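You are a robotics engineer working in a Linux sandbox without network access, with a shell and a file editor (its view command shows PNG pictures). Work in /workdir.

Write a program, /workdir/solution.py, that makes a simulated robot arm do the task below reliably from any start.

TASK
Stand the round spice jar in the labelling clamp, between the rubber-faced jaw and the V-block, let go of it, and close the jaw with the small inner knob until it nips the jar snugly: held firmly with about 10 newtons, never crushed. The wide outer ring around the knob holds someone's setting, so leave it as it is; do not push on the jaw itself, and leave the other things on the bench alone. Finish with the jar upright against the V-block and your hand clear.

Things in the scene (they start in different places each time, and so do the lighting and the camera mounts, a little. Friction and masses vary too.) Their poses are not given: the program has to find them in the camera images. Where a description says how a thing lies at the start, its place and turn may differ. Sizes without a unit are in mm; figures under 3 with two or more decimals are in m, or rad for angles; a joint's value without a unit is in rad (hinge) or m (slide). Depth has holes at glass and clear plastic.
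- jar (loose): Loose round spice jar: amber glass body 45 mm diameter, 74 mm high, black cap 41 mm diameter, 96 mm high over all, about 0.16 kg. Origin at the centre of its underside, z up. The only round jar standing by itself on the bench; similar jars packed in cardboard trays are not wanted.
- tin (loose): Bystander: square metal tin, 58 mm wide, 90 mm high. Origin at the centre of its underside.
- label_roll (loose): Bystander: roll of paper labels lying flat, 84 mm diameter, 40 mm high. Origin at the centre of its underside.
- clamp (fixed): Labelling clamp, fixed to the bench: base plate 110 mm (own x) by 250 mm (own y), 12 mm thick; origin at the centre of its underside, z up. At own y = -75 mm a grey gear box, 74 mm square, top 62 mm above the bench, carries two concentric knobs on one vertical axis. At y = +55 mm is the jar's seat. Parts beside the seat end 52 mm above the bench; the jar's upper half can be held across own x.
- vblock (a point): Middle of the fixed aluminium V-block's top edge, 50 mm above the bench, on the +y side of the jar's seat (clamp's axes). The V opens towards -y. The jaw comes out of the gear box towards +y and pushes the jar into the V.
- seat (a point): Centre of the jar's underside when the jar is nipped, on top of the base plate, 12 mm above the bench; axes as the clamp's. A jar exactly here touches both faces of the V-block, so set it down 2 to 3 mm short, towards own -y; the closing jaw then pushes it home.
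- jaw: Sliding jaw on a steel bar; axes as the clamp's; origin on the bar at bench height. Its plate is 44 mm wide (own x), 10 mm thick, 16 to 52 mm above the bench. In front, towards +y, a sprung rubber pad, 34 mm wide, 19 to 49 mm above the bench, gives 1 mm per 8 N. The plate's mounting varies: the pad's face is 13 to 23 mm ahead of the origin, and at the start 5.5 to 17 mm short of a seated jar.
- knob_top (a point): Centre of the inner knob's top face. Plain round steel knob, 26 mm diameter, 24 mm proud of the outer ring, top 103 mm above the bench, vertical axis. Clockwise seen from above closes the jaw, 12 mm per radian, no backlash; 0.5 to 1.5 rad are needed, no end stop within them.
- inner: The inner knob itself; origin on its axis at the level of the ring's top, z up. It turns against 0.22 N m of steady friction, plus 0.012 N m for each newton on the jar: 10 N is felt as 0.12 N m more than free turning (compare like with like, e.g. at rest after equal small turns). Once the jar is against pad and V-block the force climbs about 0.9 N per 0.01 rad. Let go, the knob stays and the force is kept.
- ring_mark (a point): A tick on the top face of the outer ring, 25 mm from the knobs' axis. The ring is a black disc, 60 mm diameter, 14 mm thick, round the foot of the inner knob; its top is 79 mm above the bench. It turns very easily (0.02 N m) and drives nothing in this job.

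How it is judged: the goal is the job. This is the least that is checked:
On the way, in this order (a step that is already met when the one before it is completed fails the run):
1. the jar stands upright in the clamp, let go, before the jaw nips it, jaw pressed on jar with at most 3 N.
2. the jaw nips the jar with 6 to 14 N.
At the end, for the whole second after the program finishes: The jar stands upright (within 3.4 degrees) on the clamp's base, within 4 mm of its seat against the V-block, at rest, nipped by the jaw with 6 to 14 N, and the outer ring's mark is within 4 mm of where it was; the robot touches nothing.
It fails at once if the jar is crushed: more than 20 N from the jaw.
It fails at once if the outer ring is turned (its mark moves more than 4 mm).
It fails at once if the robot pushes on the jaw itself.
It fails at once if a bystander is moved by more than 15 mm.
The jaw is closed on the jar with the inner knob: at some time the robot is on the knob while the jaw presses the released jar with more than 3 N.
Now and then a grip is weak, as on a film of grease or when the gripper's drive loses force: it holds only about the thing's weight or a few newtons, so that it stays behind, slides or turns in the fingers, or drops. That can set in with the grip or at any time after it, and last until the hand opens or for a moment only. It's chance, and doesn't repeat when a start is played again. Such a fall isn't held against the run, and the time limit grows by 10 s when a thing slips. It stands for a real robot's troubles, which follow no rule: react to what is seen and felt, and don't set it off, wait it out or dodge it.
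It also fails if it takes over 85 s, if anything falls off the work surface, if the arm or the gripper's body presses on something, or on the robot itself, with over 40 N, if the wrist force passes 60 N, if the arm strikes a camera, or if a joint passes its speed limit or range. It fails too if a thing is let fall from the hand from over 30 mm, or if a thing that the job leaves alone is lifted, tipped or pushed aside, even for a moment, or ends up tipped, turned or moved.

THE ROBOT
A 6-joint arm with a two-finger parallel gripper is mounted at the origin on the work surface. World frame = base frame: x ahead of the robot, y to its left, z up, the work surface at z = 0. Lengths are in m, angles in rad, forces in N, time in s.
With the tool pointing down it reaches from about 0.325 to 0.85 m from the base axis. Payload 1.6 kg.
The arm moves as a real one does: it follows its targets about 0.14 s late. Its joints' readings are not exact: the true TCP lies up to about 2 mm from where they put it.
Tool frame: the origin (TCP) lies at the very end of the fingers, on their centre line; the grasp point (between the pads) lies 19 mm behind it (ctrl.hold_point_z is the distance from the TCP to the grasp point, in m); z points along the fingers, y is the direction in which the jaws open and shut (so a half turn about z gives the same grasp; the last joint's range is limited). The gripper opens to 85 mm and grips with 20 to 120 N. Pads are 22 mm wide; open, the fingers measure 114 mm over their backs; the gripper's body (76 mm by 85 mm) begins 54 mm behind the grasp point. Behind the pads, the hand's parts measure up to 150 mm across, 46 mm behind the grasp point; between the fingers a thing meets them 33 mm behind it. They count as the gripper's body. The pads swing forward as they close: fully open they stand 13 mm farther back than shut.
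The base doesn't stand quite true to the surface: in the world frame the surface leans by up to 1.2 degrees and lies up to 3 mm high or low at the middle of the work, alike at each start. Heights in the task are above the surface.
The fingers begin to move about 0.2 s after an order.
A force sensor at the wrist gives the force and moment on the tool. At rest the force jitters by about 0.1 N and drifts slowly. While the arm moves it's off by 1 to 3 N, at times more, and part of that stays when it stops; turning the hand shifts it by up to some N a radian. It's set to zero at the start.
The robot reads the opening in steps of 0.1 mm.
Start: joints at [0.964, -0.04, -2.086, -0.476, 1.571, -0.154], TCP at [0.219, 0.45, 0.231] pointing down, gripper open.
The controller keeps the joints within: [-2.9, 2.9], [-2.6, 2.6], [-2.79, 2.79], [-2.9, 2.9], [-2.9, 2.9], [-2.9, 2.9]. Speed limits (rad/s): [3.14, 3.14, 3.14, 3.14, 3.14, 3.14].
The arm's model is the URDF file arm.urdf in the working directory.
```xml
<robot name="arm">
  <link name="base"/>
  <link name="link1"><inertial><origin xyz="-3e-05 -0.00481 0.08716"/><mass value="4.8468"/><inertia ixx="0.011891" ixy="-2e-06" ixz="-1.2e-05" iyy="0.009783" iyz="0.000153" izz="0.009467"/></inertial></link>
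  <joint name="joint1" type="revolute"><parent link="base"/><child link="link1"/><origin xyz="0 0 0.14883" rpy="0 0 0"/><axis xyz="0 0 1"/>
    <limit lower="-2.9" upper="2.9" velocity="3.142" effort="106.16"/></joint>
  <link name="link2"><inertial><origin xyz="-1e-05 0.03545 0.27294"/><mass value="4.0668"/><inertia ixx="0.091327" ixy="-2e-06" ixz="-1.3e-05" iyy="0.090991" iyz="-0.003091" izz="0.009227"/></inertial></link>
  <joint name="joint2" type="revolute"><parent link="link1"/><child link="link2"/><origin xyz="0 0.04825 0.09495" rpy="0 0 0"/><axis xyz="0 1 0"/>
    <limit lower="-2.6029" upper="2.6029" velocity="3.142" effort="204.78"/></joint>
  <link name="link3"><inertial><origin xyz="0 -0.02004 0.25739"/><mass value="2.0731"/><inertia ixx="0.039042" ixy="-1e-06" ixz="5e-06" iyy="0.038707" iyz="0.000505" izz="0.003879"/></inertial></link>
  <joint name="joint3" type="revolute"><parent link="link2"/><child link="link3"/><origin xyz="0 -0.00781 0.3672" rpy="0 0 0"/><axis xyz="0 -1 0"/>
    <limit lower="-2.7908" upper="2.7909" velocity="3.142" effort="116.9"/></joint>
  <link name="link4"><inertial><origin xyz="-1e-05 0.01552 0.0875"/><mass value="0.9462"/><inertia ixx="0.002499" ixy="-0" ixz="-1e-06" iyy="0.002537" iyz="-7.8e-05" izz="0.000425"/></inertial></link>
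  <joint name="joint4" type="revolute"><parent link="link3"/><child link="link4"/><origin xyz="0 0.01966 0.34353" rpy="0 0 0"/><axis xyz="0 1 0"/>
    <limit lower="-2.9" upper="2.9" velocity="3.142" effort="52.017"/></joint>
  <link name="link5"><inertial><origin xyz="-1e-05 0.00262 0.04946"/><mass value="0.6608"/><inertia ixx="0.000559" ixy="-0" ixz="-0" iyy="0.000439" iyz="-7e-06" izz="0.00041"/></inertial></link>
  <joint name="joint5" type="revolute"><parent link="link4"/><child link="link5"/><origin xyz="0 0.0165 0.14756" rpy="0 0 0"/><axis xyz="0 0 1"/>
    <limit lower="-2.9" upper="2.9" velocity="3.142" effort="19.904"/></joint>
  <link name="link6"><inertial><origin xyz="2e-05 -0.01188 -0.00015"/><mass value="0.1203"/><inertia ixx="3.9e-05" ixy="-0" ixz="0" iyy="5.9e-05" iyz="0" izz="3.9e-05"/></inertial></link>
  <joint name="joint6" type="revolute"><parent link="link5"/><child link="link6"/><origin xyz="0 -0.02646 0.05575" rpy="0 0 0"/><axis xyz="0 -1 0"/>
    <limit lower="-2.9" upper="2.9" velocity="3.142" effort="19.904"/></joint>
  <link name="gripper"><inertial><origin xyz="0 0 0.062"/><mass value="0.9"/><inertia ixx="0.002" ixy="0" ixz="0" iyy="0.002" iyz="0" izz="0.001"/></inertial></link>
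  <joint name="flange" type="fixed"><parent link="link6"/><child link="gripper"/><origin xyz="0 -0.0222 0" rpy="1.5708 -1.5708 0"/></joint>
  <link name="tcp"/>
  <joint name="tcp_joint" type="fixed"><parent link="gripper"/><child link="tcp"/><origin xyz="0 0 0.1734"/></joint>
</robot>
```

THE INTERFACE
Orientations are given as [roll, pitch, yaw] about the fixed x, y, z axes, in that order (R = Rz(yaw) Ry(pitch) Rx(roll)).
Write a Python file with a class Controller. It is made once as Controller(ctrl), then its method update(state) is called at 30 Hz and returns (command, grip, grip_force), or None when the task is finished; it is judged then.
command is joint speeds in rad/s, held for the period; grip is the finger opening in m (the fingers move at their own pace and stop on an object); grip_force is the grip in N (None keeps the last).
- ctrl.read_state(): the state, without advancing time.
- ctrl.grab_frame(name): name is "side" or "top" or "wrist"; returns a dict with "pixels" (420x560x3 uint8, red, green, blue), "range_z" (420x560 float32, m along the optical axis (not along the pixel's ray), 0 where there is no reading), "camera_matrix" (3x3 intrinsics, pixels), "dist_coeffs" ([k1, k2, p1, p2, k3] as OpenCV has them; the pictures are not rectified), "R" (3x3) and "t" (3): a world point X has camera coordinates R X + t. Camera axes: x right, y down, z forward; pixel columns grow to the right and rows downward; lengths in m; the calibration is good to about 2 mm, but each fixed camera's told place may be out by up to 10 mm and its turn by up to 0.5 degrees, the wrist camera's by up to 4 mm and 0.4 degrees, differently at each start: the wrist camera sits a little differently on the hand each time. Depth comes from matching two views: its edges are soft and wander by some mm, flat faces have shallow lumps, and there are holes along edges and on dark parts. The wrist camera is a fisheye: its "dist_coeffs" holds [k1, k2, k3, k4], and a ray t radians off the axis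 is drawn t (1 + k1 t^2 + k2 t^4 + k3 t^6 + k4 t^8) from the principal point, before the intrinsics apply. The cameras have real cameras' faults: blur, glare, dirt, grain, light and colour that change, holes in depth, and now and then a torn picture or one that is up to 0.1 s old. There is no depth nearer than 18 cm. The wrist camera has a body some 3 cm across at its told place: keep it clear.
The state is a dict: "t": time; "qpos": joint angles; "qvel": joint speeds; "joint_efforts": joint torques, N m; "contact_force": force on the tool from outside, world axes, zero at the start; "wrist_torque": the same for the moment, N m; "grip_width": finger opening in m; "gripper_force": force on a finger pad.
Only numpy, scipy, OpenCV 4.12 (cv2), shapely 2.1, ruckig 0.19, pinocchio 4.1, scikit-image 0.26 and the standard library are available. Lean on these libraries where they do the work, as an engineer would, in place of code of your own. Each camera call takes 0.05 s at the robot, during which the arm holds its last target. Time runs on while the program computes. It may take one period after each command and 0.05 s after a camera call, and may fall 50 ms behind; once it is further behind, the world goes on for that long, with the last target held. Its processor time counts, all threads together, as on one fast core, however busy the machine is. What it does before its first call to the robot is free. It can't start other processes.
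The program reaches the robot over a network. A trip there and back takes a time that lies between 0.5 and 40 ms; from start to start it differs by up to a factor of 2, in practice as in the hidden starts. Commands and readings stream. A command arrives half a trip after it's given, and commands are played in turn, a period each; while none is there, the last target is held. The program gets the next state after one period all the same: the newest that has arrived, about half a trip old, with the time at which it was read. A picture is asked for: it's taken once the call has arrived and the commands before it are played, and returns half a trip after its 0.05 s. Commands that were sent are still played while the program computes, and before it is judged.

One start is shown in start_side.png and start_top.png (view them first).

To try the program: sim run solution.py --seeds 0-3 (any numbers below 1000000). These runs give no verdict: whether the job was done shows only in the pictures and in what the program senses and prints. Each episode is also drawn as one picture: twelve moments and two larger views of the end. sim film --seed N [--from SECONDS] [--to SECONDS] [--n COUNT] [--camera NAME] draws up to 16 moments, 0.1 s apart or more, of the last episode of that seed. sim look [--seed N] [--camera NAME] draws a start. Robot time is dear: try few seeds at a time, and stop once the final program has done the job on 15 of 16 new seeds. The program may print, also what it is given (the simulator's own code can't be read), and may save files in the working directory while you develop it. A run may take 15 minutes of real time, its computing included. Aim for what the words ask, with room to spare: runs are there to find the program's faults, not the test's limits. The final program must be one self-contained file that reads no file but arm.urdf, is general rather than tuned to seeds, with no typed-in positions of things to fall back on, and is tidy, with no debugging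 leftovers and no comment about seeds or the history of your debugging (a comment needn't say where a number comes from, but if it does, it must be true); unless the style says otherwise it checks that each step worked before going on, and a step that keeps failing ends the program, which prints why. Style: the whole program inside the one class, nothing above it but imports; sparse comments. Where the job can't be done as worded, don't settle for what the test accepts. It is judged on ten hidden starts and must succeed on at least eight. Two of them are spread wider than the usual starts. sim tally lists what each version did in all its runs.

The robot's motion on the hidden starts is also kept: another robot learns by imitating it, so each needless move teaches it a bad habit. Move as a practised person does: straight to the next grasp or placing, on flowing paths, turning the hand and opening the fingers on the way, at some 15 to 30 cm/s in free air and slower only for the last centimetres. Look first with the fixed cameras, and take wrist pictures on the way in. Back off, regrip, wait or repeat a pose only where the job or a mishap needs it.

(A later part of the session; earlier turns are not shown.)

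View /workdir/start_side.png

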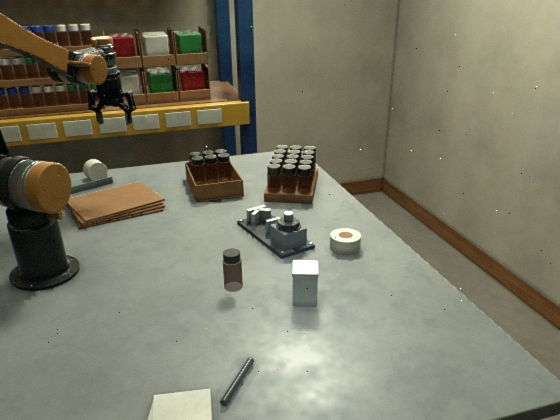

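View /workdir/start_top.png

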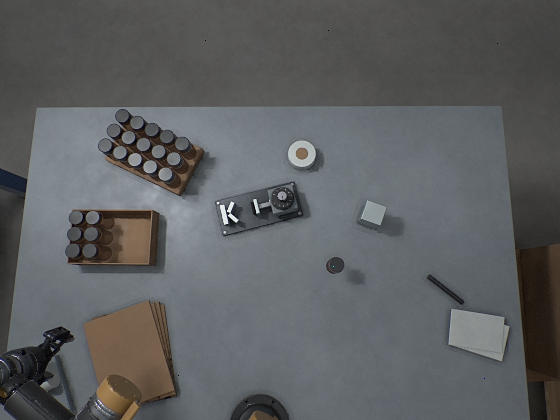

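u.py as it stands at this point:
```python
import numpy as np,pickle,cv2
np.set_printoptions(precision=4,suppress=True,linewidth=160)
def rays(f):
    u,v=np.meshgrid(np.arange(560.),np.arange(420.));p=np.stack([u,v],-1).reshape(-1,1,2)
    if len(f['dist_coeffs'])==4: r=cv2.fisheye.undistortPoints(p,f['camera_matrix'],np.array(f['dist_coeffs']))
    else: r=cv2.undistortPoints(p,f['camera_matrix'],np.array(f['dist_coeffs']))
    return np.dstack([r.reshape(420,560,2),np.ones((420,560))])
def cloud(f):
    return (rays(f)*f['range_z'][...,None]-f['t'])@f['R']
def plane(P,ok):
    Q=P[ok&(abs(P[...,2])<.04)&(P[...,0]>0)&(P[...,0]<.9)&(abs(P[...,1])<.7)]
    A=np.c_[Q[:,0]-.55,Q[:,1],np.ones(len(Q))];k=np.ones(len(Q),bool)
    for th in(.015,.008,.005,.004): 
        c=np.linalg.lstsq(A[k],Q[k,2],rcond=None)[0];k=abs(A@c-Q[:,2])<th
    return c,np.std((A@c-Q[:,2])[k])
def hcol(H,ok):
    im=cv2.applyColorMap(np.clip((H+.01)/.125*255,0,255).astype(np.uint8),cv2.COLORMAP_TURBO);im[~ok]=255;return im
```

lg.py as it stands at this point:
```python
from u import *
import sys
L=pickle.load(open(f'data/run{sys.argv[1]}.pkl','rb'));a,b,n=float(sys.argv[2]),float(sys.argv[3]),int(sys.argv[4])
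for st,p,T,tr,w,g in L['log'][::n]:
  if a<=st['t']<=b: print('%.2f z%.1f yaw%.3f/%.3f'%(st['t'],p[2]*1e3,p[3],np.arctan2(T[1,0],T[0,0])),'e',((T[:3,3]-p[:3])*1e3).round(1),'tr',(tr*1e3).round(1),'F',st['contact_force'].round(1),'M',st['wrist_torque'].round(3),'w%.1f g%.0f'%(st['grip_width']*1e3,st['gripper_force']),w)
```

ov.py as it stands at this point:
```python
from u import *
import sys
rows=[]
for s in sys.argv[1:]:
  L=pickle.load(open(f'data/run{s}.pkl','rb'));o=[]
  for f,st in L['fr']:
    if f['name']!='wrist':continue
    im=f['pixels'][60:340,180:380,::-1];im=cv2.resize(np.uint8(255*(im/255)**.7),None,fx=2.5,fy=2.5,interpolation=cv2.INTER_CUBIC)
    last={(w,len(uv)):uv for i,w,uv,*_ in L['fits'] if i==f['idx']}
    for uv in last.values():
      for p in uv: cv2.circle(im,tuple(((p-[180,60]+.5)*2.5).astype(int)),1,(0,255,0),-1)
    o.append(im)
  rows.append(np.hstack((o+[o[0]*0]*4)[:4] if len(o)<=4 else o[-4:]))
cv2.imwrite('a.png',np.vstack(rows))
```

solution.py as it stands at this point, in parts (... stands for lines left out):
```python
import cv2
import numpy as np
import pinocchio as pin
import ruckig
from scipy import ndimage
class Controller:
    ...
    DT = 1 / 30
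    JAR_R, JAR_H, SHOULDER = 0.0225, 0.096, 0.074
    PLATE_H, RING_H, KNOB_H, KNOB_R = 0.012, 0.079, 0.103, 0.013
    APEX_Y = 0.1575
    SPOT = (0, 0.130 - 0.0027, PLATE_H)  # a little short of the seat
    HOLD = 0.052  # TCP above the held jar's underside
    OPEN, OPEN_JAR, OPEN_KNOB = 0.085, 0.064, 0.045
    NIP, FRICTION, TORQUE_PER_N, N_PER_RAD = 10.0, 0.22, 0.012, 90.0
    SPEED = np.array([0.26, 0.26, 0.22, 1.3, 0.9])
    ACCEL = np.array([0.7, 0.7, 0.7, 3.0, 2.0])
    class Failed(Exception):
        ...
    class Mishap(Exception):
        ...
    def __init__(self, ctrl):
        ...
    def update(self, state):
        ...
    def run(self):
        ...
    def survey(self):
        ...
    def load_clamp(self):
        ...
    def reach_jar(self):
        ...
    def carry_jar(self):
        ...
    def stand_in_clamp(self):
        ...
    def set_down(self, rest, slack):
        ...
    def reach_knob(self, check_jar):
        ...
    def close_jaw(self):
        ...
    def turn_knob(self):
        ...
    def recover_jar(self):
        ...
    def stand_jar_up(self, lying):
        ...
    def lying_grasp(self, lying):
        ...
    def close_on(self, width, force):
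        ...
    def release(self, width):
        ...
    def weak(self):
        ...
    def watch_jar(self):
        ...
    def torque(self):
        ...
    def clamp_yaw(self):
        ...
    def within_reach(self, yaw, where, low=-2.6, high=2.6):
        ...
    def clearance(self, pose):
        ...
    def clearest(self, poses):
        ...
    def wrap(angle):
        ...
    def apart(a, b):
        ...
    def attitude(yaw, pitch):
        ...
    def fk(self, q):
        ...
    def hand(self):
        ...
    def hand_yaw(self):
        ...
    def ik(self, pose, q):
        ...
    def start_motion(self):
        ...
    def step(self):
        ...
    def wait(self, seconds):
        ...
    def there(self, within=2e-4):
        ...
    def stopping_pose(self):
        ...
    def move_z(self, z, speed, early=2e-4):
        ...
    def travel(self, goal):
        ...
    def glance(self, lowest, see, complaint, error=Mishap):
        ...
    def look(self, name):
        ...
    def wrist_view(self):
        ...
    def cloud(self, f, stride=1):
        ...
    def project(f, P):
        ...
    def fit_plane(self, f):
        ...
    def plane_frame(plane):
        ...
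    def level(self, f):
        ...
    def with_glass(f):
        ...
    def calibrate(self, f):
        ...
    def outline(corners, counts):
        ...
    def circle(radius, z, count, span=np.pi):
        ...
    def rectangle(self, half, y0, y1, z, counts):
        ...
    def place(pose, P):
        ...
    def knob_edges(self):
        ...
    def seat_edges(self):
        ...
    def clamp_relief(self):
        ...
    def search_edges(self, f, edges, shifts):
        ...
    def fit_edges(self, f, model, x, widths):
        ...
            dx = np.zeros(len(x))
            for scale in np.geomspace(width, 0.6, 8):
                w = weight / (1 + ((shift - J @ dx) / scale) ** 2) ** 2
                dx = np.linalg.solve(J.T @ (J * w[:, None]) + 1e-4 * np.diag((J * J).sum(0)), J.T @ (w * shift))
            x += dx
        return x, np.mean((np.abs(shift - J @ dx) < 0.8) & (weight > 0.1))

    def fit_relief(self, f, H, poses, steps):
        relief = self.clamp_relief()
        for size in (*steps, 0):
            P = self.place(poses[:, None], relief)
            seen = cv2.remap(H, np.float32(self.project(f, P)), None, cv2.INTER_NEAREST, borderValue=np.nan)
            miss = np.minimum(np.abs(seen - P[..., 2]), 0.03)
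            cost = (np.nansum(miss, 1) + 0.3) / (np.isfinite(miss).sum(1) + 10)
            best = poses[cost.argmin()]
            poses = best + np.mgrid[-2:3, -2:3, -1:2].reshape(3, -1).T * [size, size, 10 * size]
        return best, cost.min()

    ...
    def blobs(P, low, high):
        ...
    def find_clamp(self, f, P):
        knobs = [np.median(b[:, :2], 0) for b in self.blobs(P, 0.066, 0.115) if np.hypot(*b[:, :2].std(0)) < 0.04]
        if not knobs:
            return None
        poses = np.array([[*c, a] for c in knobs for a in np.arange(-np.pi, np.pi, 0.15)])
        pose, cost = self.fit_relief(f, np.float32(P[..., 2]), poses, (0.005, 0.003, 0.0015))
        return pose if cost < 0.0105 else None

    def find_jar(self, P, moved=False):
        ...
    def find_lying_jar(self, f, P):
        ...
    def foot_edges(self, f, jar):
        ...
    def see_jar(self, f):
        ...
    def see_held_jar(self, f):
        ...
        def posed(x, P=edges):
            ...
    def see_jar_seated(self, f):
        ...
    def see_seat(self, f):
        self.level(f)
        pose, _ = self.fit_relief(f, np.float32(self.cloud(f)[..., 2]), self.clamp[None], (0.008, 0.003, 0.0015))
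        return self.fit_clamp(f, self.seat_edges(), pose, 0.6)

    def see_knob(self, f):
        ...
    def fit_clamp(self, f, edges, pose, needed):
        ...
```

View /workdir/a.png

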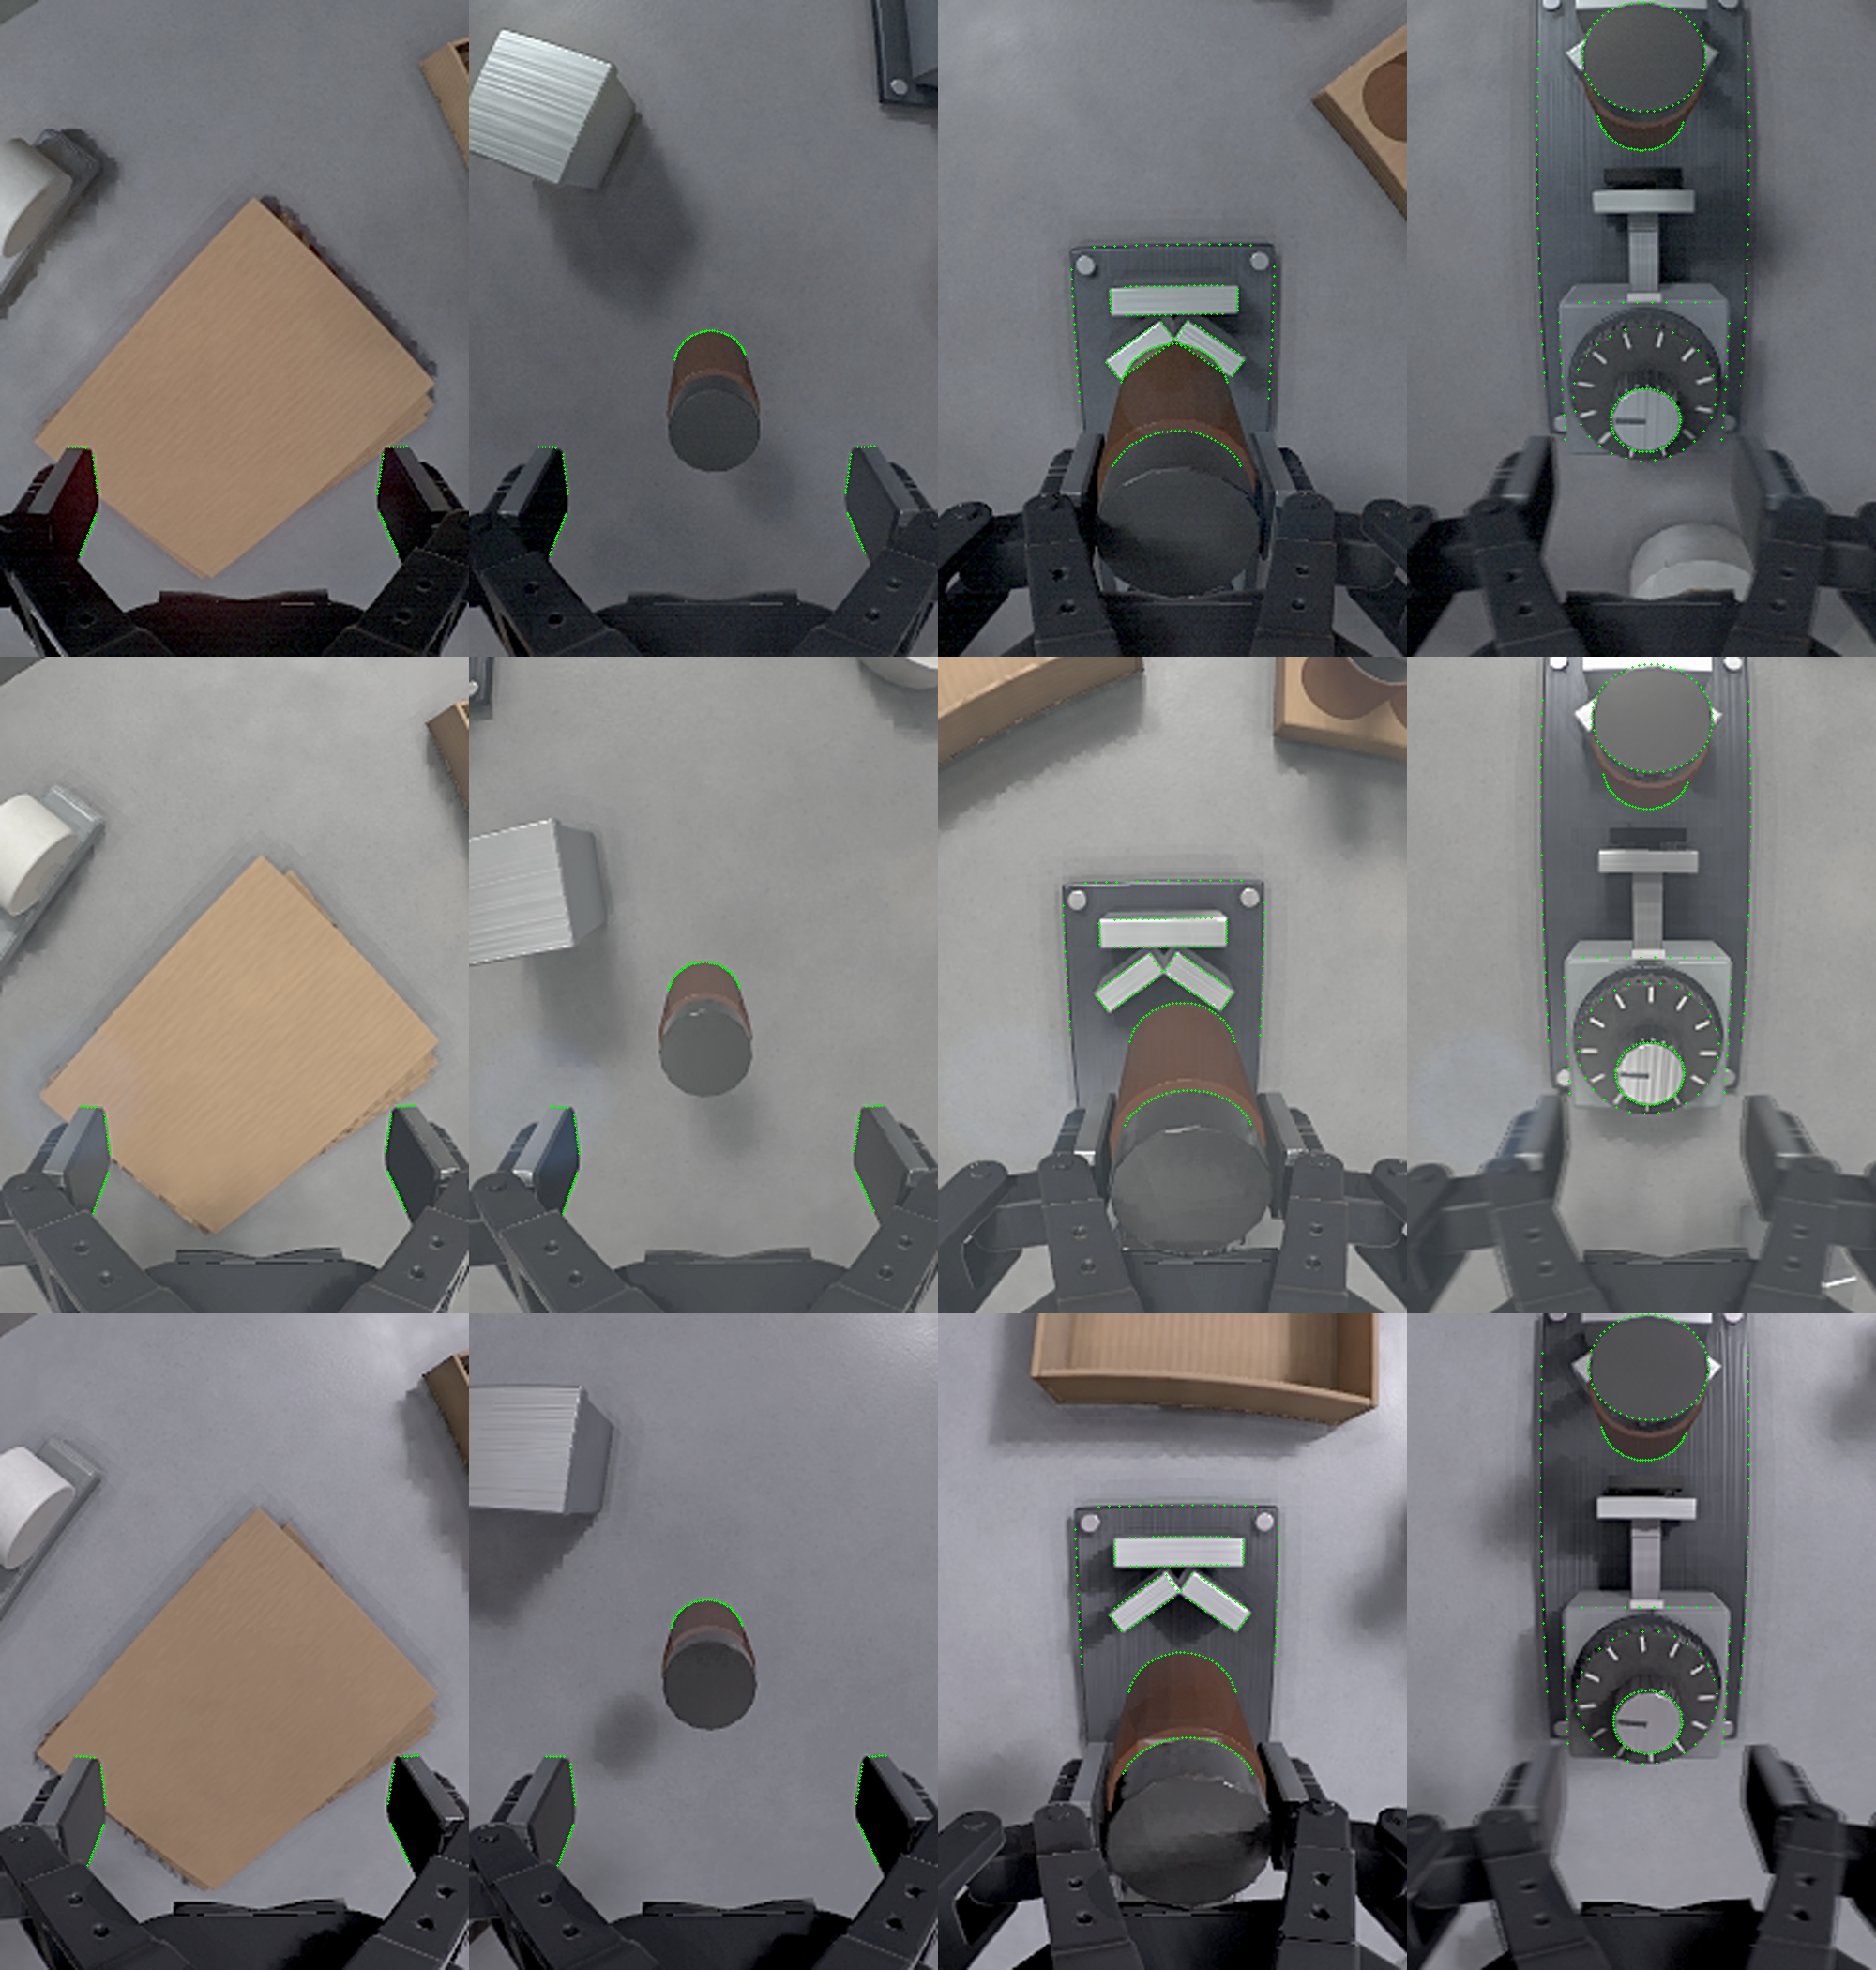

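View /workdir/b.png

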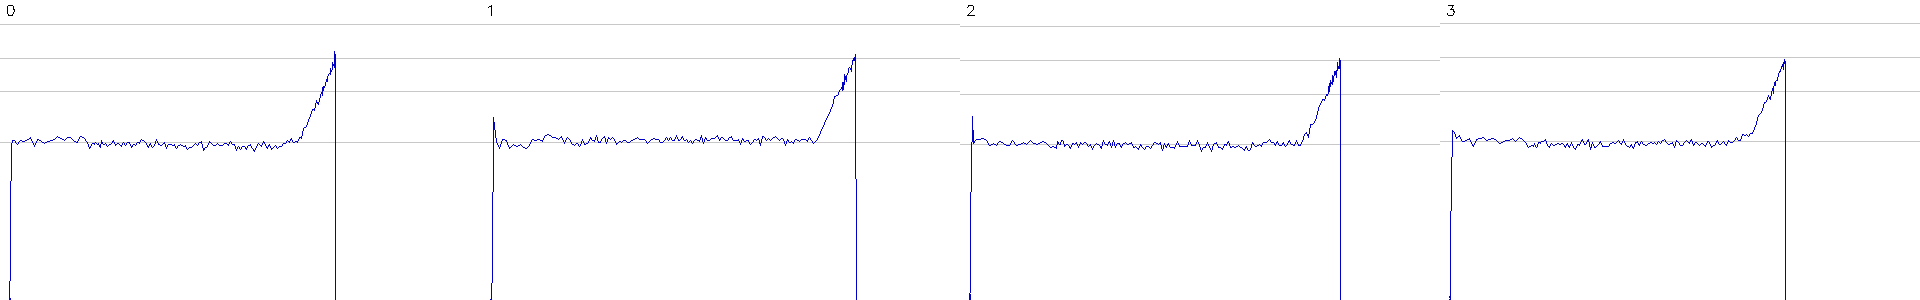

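```bash
cd /workdir; python3 - <<'E'
s=open('solution.py').read()
a='''            poses = best + np.mgrid[-2:3, -2:3, -1:2].reshape(3, -1).T * [size, size, 10 * size]
'''
assert a in s
s=s.replace(a,a+'''            poses[:, :2] -= (self.place(poses * [0, 0, 1], pivot) - self.place(best * [0, 0, 1], pivot))[:, :2]
''').replace("def fit_relief(self, f, H, poses, steps):","def fit_relief(self, f, H, poses, steps, pivot):")
s=s.replace("poses, (0.005, 0.003, 0.0015))","poses, (0.005, 0.003, 0.0015), (0, 0.05, 0))")
s=s.replace("""        pose, _ = self.fit_relief(f, np.float32(self.cloud(f)[..., 2]), self.clamp[None], (0.008, 0.003, 0.0015))
""","""        heights = np.float32(self.cloud(f)[..., 2])
        pose, _ = self.fit_relief(f, heights, self.clamp[None], (0.008, 0.004, 0.0015), self.SPOT)
""")
open('solution.py','w').write(s)
E
cat > ax.py <<'E'
from u import *
import sys
for s in sys.argv[1:]:
  L=pickle.load(open(f'data/run{s}.pkl','rb'));K=[g for g in L['log'] if 'turn_knob' in g[4]]
  if not K: continue
  A=np.vstack([np.c_[np.eye(2),-g[2][:2,:2],-g[0]['contact_force'][:2]] for g in K]);b=np.concatenate([g[2][:2,3] for g in K])
  x=np.linalg.lstsq(A,b,rcond=None)[0];F=np.array([g[0]['contact_force'] for g in K])
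  print(s,'knob in tool mm',(x[2:4]*1e3).round(2),'mm/N %.3f'%(x[4]*1e3),'res %.2f'%((A@x-b).std()*1e3),'F0',F[0].round(0),'min',F.min(0).round(0),'max',F.max(0).round(0))
E
python3 ax.py 0 1 2 3; python3 lg.py 1 13.5 21.5 8 | cut -c1-130
cat > rob.py <<'E'
from u import *
import sys
from solution import Controller
rng=np.random.default_rng(0)
class K:
  def grab_frame(s,n): return s.f
k=K();c=Controller(k)
for s in sys.argv[1:]:
  L=pickle.load(open(f'data/run{s}.pkl','rb'));fit=[x for x in L['fits'] if x[1]=='fit_clamp'][1];f=L['fr'][fit[0]][0];k.f=f;c.look('wrist');ref=fit[3][0][:3];c.pose=c.place(ref,c.SPOT);E=[]
  for _ in range(40):
    p=ref+[0,0,rng.uniform(-.07,.07)];p[:2]+=(c.pose-c.place(p,c.SPOT))[:2]+rng.uniform(-.02,.02,2);c.clamp=p
    E.append(c.apart(c.place(c.clamp,c.SPOT),c.pose)*1e3 if c.see_seat(dict(f)) else np.nan)
  print(s,'rejected',np.isnan(E).sum(),'max err %.2f'%np.nanmax(E))
E
python3 rob.py 0 1 2 3
```

```text
0 knob in tool mm [1.65 0.08] mm/N 0.014 res 0.01 F0 [ 1. -3.  5.] min [-8. -3.  3.] max [ 3.  0. 16.]
1 knob in tool mm [1.51 0.03] mm/N 0.014 res 0.00 F0 [0. 1. 5.] min [-12.  -0.   5.] max [ 0.  2. 14.]
2 knob in tool mm [ 0.29 -0.02] mm/N 0.014 res 0.00 F0 [-8.  0. 12.] min [-9. -1.  5.] max [-3.  0. 13.]
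3 knob in tool mm [0.34 0.08] mm/N 0.011 res 0.00 F0 [-0.  0.  5.] min [-5. -1.  5.] max [ 0.  1. 10.]
13.72 z86.8 yaw1.974/1.975 e [-0.3 -0.   1. ] tr [-0.9 -0.8  0. ] F [-0.1  0.3 -0.3] M [ 0.002 -0.006 -0.006] w45.0 g0 close_jaw
13.98 z86.8 yaw1.974/1.975 e [-0.2 -0.   0.7] tr [-0.9 -0.8  0. ] F [0.4 0.7 0.1] M [ 0.006 -0.008 -0.007] w45.0 g0 close_jaw/clos
14.25 z86.8 yaw1.974/1.972 e [0.2 0.3 1. ] tr [-0.9 -0.8  0. ] F [0.2 0.9 5.4] M [ 0.014  0.107 -0.176] w23.8 g72 close_jaw/turn_k
14.52 z86.8 yaw1.902/1.961 e [0.2 0.3 1. ] tr [-0.9 -0.8  0. ] F [-0.6  1.2  5.5] M [0.026 0.21  0.259] w23.8 g72 close_jaw/turn_k
14.78 z86.8 yaw1.809/1.867 e [0.1 0.2 1. ] tr [-0.9 -0.8  0. ] F [-3.8  0.9  7.5] M [0.155 0.891 0.215] w23.8 g72 close_jaw/turn_k
15.05 z86.8 yaw1.714/1.777 e [0.  0.2 0.9] tr [-1.  -0.8  0.2] F [-9.5  1.2 10.3] M [0.106 1.931 0.217] w23.8 g73 close_jaw/turn_k
15.32 z86.8 yaw1.650/1.688 e [-0.   0.2  0.9] tr [-1.3 -0.8  0.6] F [-12.    1.5  13.7] M [0.14  2.473 0.205] w23.8 g73 close_jaw/
15.58 z86.8 yaw1.598/1.637 e [-0.2  0.2  0.9] tr [-1.5 -0.8  0.9] F [-6.9  0.3  9.7] M [0.109 1.382 0.21 ] w23.8 g73 close_jaw/tur
15.85 z86.8 yaw1.539/1.580 e [-0.3  0.2  1. ] tr [-1.5 -0.8  1. ] F [-5.6  0.8  8.9] M [0.11  1.169 0.214] w23.8 g73 close_jaw/tur
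16.12 z86.8 yaw1.480/1.521 e [-0.4  0.2  1. ] tr [-1.5 -0.8  1.2] F [-6.   0.4  8. ] M [0.11  1.175 0.211] w23.8 g72 close_jaw/tur
16.38 z86.8 yaw1.422/1.463 e [-0.5  0.2  1. ] tr [-1.5 -0.8  1.3] F [-5.3  0.6  8. ] M [0.117 1.128 0.219] w23.8 g72 close_jaw/tur
16.65 z86.8 yaw1.363/1.404 e [-0.6  0.2  1. ] tr [-1.5 -0.8  1.4] F [-5.9  0.8  7.9] M [0.131 1.201 0.216] w23.8 g72 close_jaw/tur
16.92 z86.8 yaw1.304/1.345 e [-0.6  0.2  1. ] tr [-1.5 -0.8  1.5] F [-5.6  0.7  7.7] M [0.148 1.181 0.222] w23.8 g72 close_jaw/tur
17.18 z86.8 yaw1.246/1.287 e [-0.7  0.2  1. ] tr [-1.5 -0.8  1.6] F [-6.   1.1  7.3] M [0.154 1.178 0.223] w23.8 g72 close_jaw/tur
17.45 z86.8 yaw1.187/1.228 e [-0.8  0.3  1. ] tr [-1.6 -0.8  1.7] F [-6.3  1.   7.7] M [0.161 1.235 0.216] w23.8 g72 close_jaw/tur
17.72 z86.8 yaw1.128/1.169 e [-0.9  0.3  1. ] tr [-1.6 -0.8  1.8] F [-6.3  1.2  6.9] M [0.173 1.286 0.222] w23.8 g72 close_jaw/tur
17.98 z86.8 yaw1.070/1.111 e [-1.   0.3  1. ] tr [-1.6 -0.8  1.8] F [-6.5  0.8  6.9] M [0.172 1.262 0.222] w23.8 g72 close_jaw/tur
18.25 z86.8 yaw1.011/1.052 e [-1.   0.4  1. ] tr [-1.7 -0.8  1.9] F [-6.2  0.4  7.3] M [0.177 1.258 0.217] w23.8 g72 close_jaw/tur
18.52 z86.8 yaw0.952/0.994 e [-1.1  0.4  1. ] tr [-1.7 -0.8  2. ] F [-6.6  0.7  7.1] M [0.172 1.246 0.222] w23.8 g72 close_jaw/tur
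18.78 z86.8 yaw0.894/0.935 e [-1.2  0.5  1. ] tr [-1.8 -0.8  2. ] F [-6.9  0.9  6.6] M [0.181 1.243 0.22 ] w23.8 g72 close_jaw/tur
19.05 z86.8 yaw0.835/0.876 e [-1.3  0.5  1. ] tr [-1.8 -0.8  2. ] F [-6.6  0.8  6.2] M [0.186 1.273 0.217] w23.8 g72 close_jaw/tur
19.32 z86.8 yaw0.776/0.818 e [-1.3  0.6  1. ] tr [-1.9 -0.8  2.1] F [-6.1  0.4  6.2] M [0.195 1.247 0.214] w23.8 g72 close_jaw/tur
19.58 z86.8 yaw0.718/0.759 e [-1.4  0.7  1. ] tr [-1.9 -0.8  2.1] F [-6.7  0.3  6.2] M [0.184 1.266 0.259] w23.8 g72 close_jaw/tur
19.85 z86.8 yaw0.710/0.716 e [-1.4  0.7  1. ] tr [-2.  -0.8  2.1] F [-6.2  0.3  5.8] M [0.174 1.129 0.29 ] w23.8 g72 close_jaw/tur
20.12 z86.8 yaw0.690/0.708 e [-1.5  0.7  1. ] tr [-2.  -0.8  2.1] F [-6.   0.5  5.6] M [0.16  1.05  0.313] w23.8 g72 close_jaw/tur
20.38 z86.8 yaw0.670/0.688 e [-1.5  0.7  1. ] tr [-2.  -0.8  2.1] F [-5.3  0.3  5.8] M [0.163 1.063 0.322] w23.8 g72 close_jaw/tur
20.65 z86.8 yaw0.665/0.673 e [-1.5  0.8  1. ] tr [-2.  -0.8  2.1] F [-5.8  0.2  5.5] M [0.158 1.076 0.335] w23.8 g72 close_jaw/tur
20.92 z86.8 yaw0.663/0.669 e [-1.5  0.8  1. ] tr [-2.  -0.8  2.1] F [-5.9  0.1  5.5] M [0.157 1.042 0.341] w23.8 g72 close_jaw/rel
21.18 z87.1 yaw0.663/0.665 e [-1.7  0.1  0.5] tr [-2.  -0.8  2.1] F [-0.2 -0.4 -0.3] M [-0.005  0.     0.003] w42.0 g0 move_z
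21.45 z112.7 yaw0.663/0.664 e [ -2.9   0.1 -19.3] tr [-2.  -0.8  2.1] F [-0.2 -0.4 -0.6] M [ 0.002  0.006 -0.001] w45.0 g0 move_z
0 rejected 0 max err 0.00
1 rejected 0 max err 0.01
2 rejected 0 max err 0.00
3 rejected 0 max err 0.01
```

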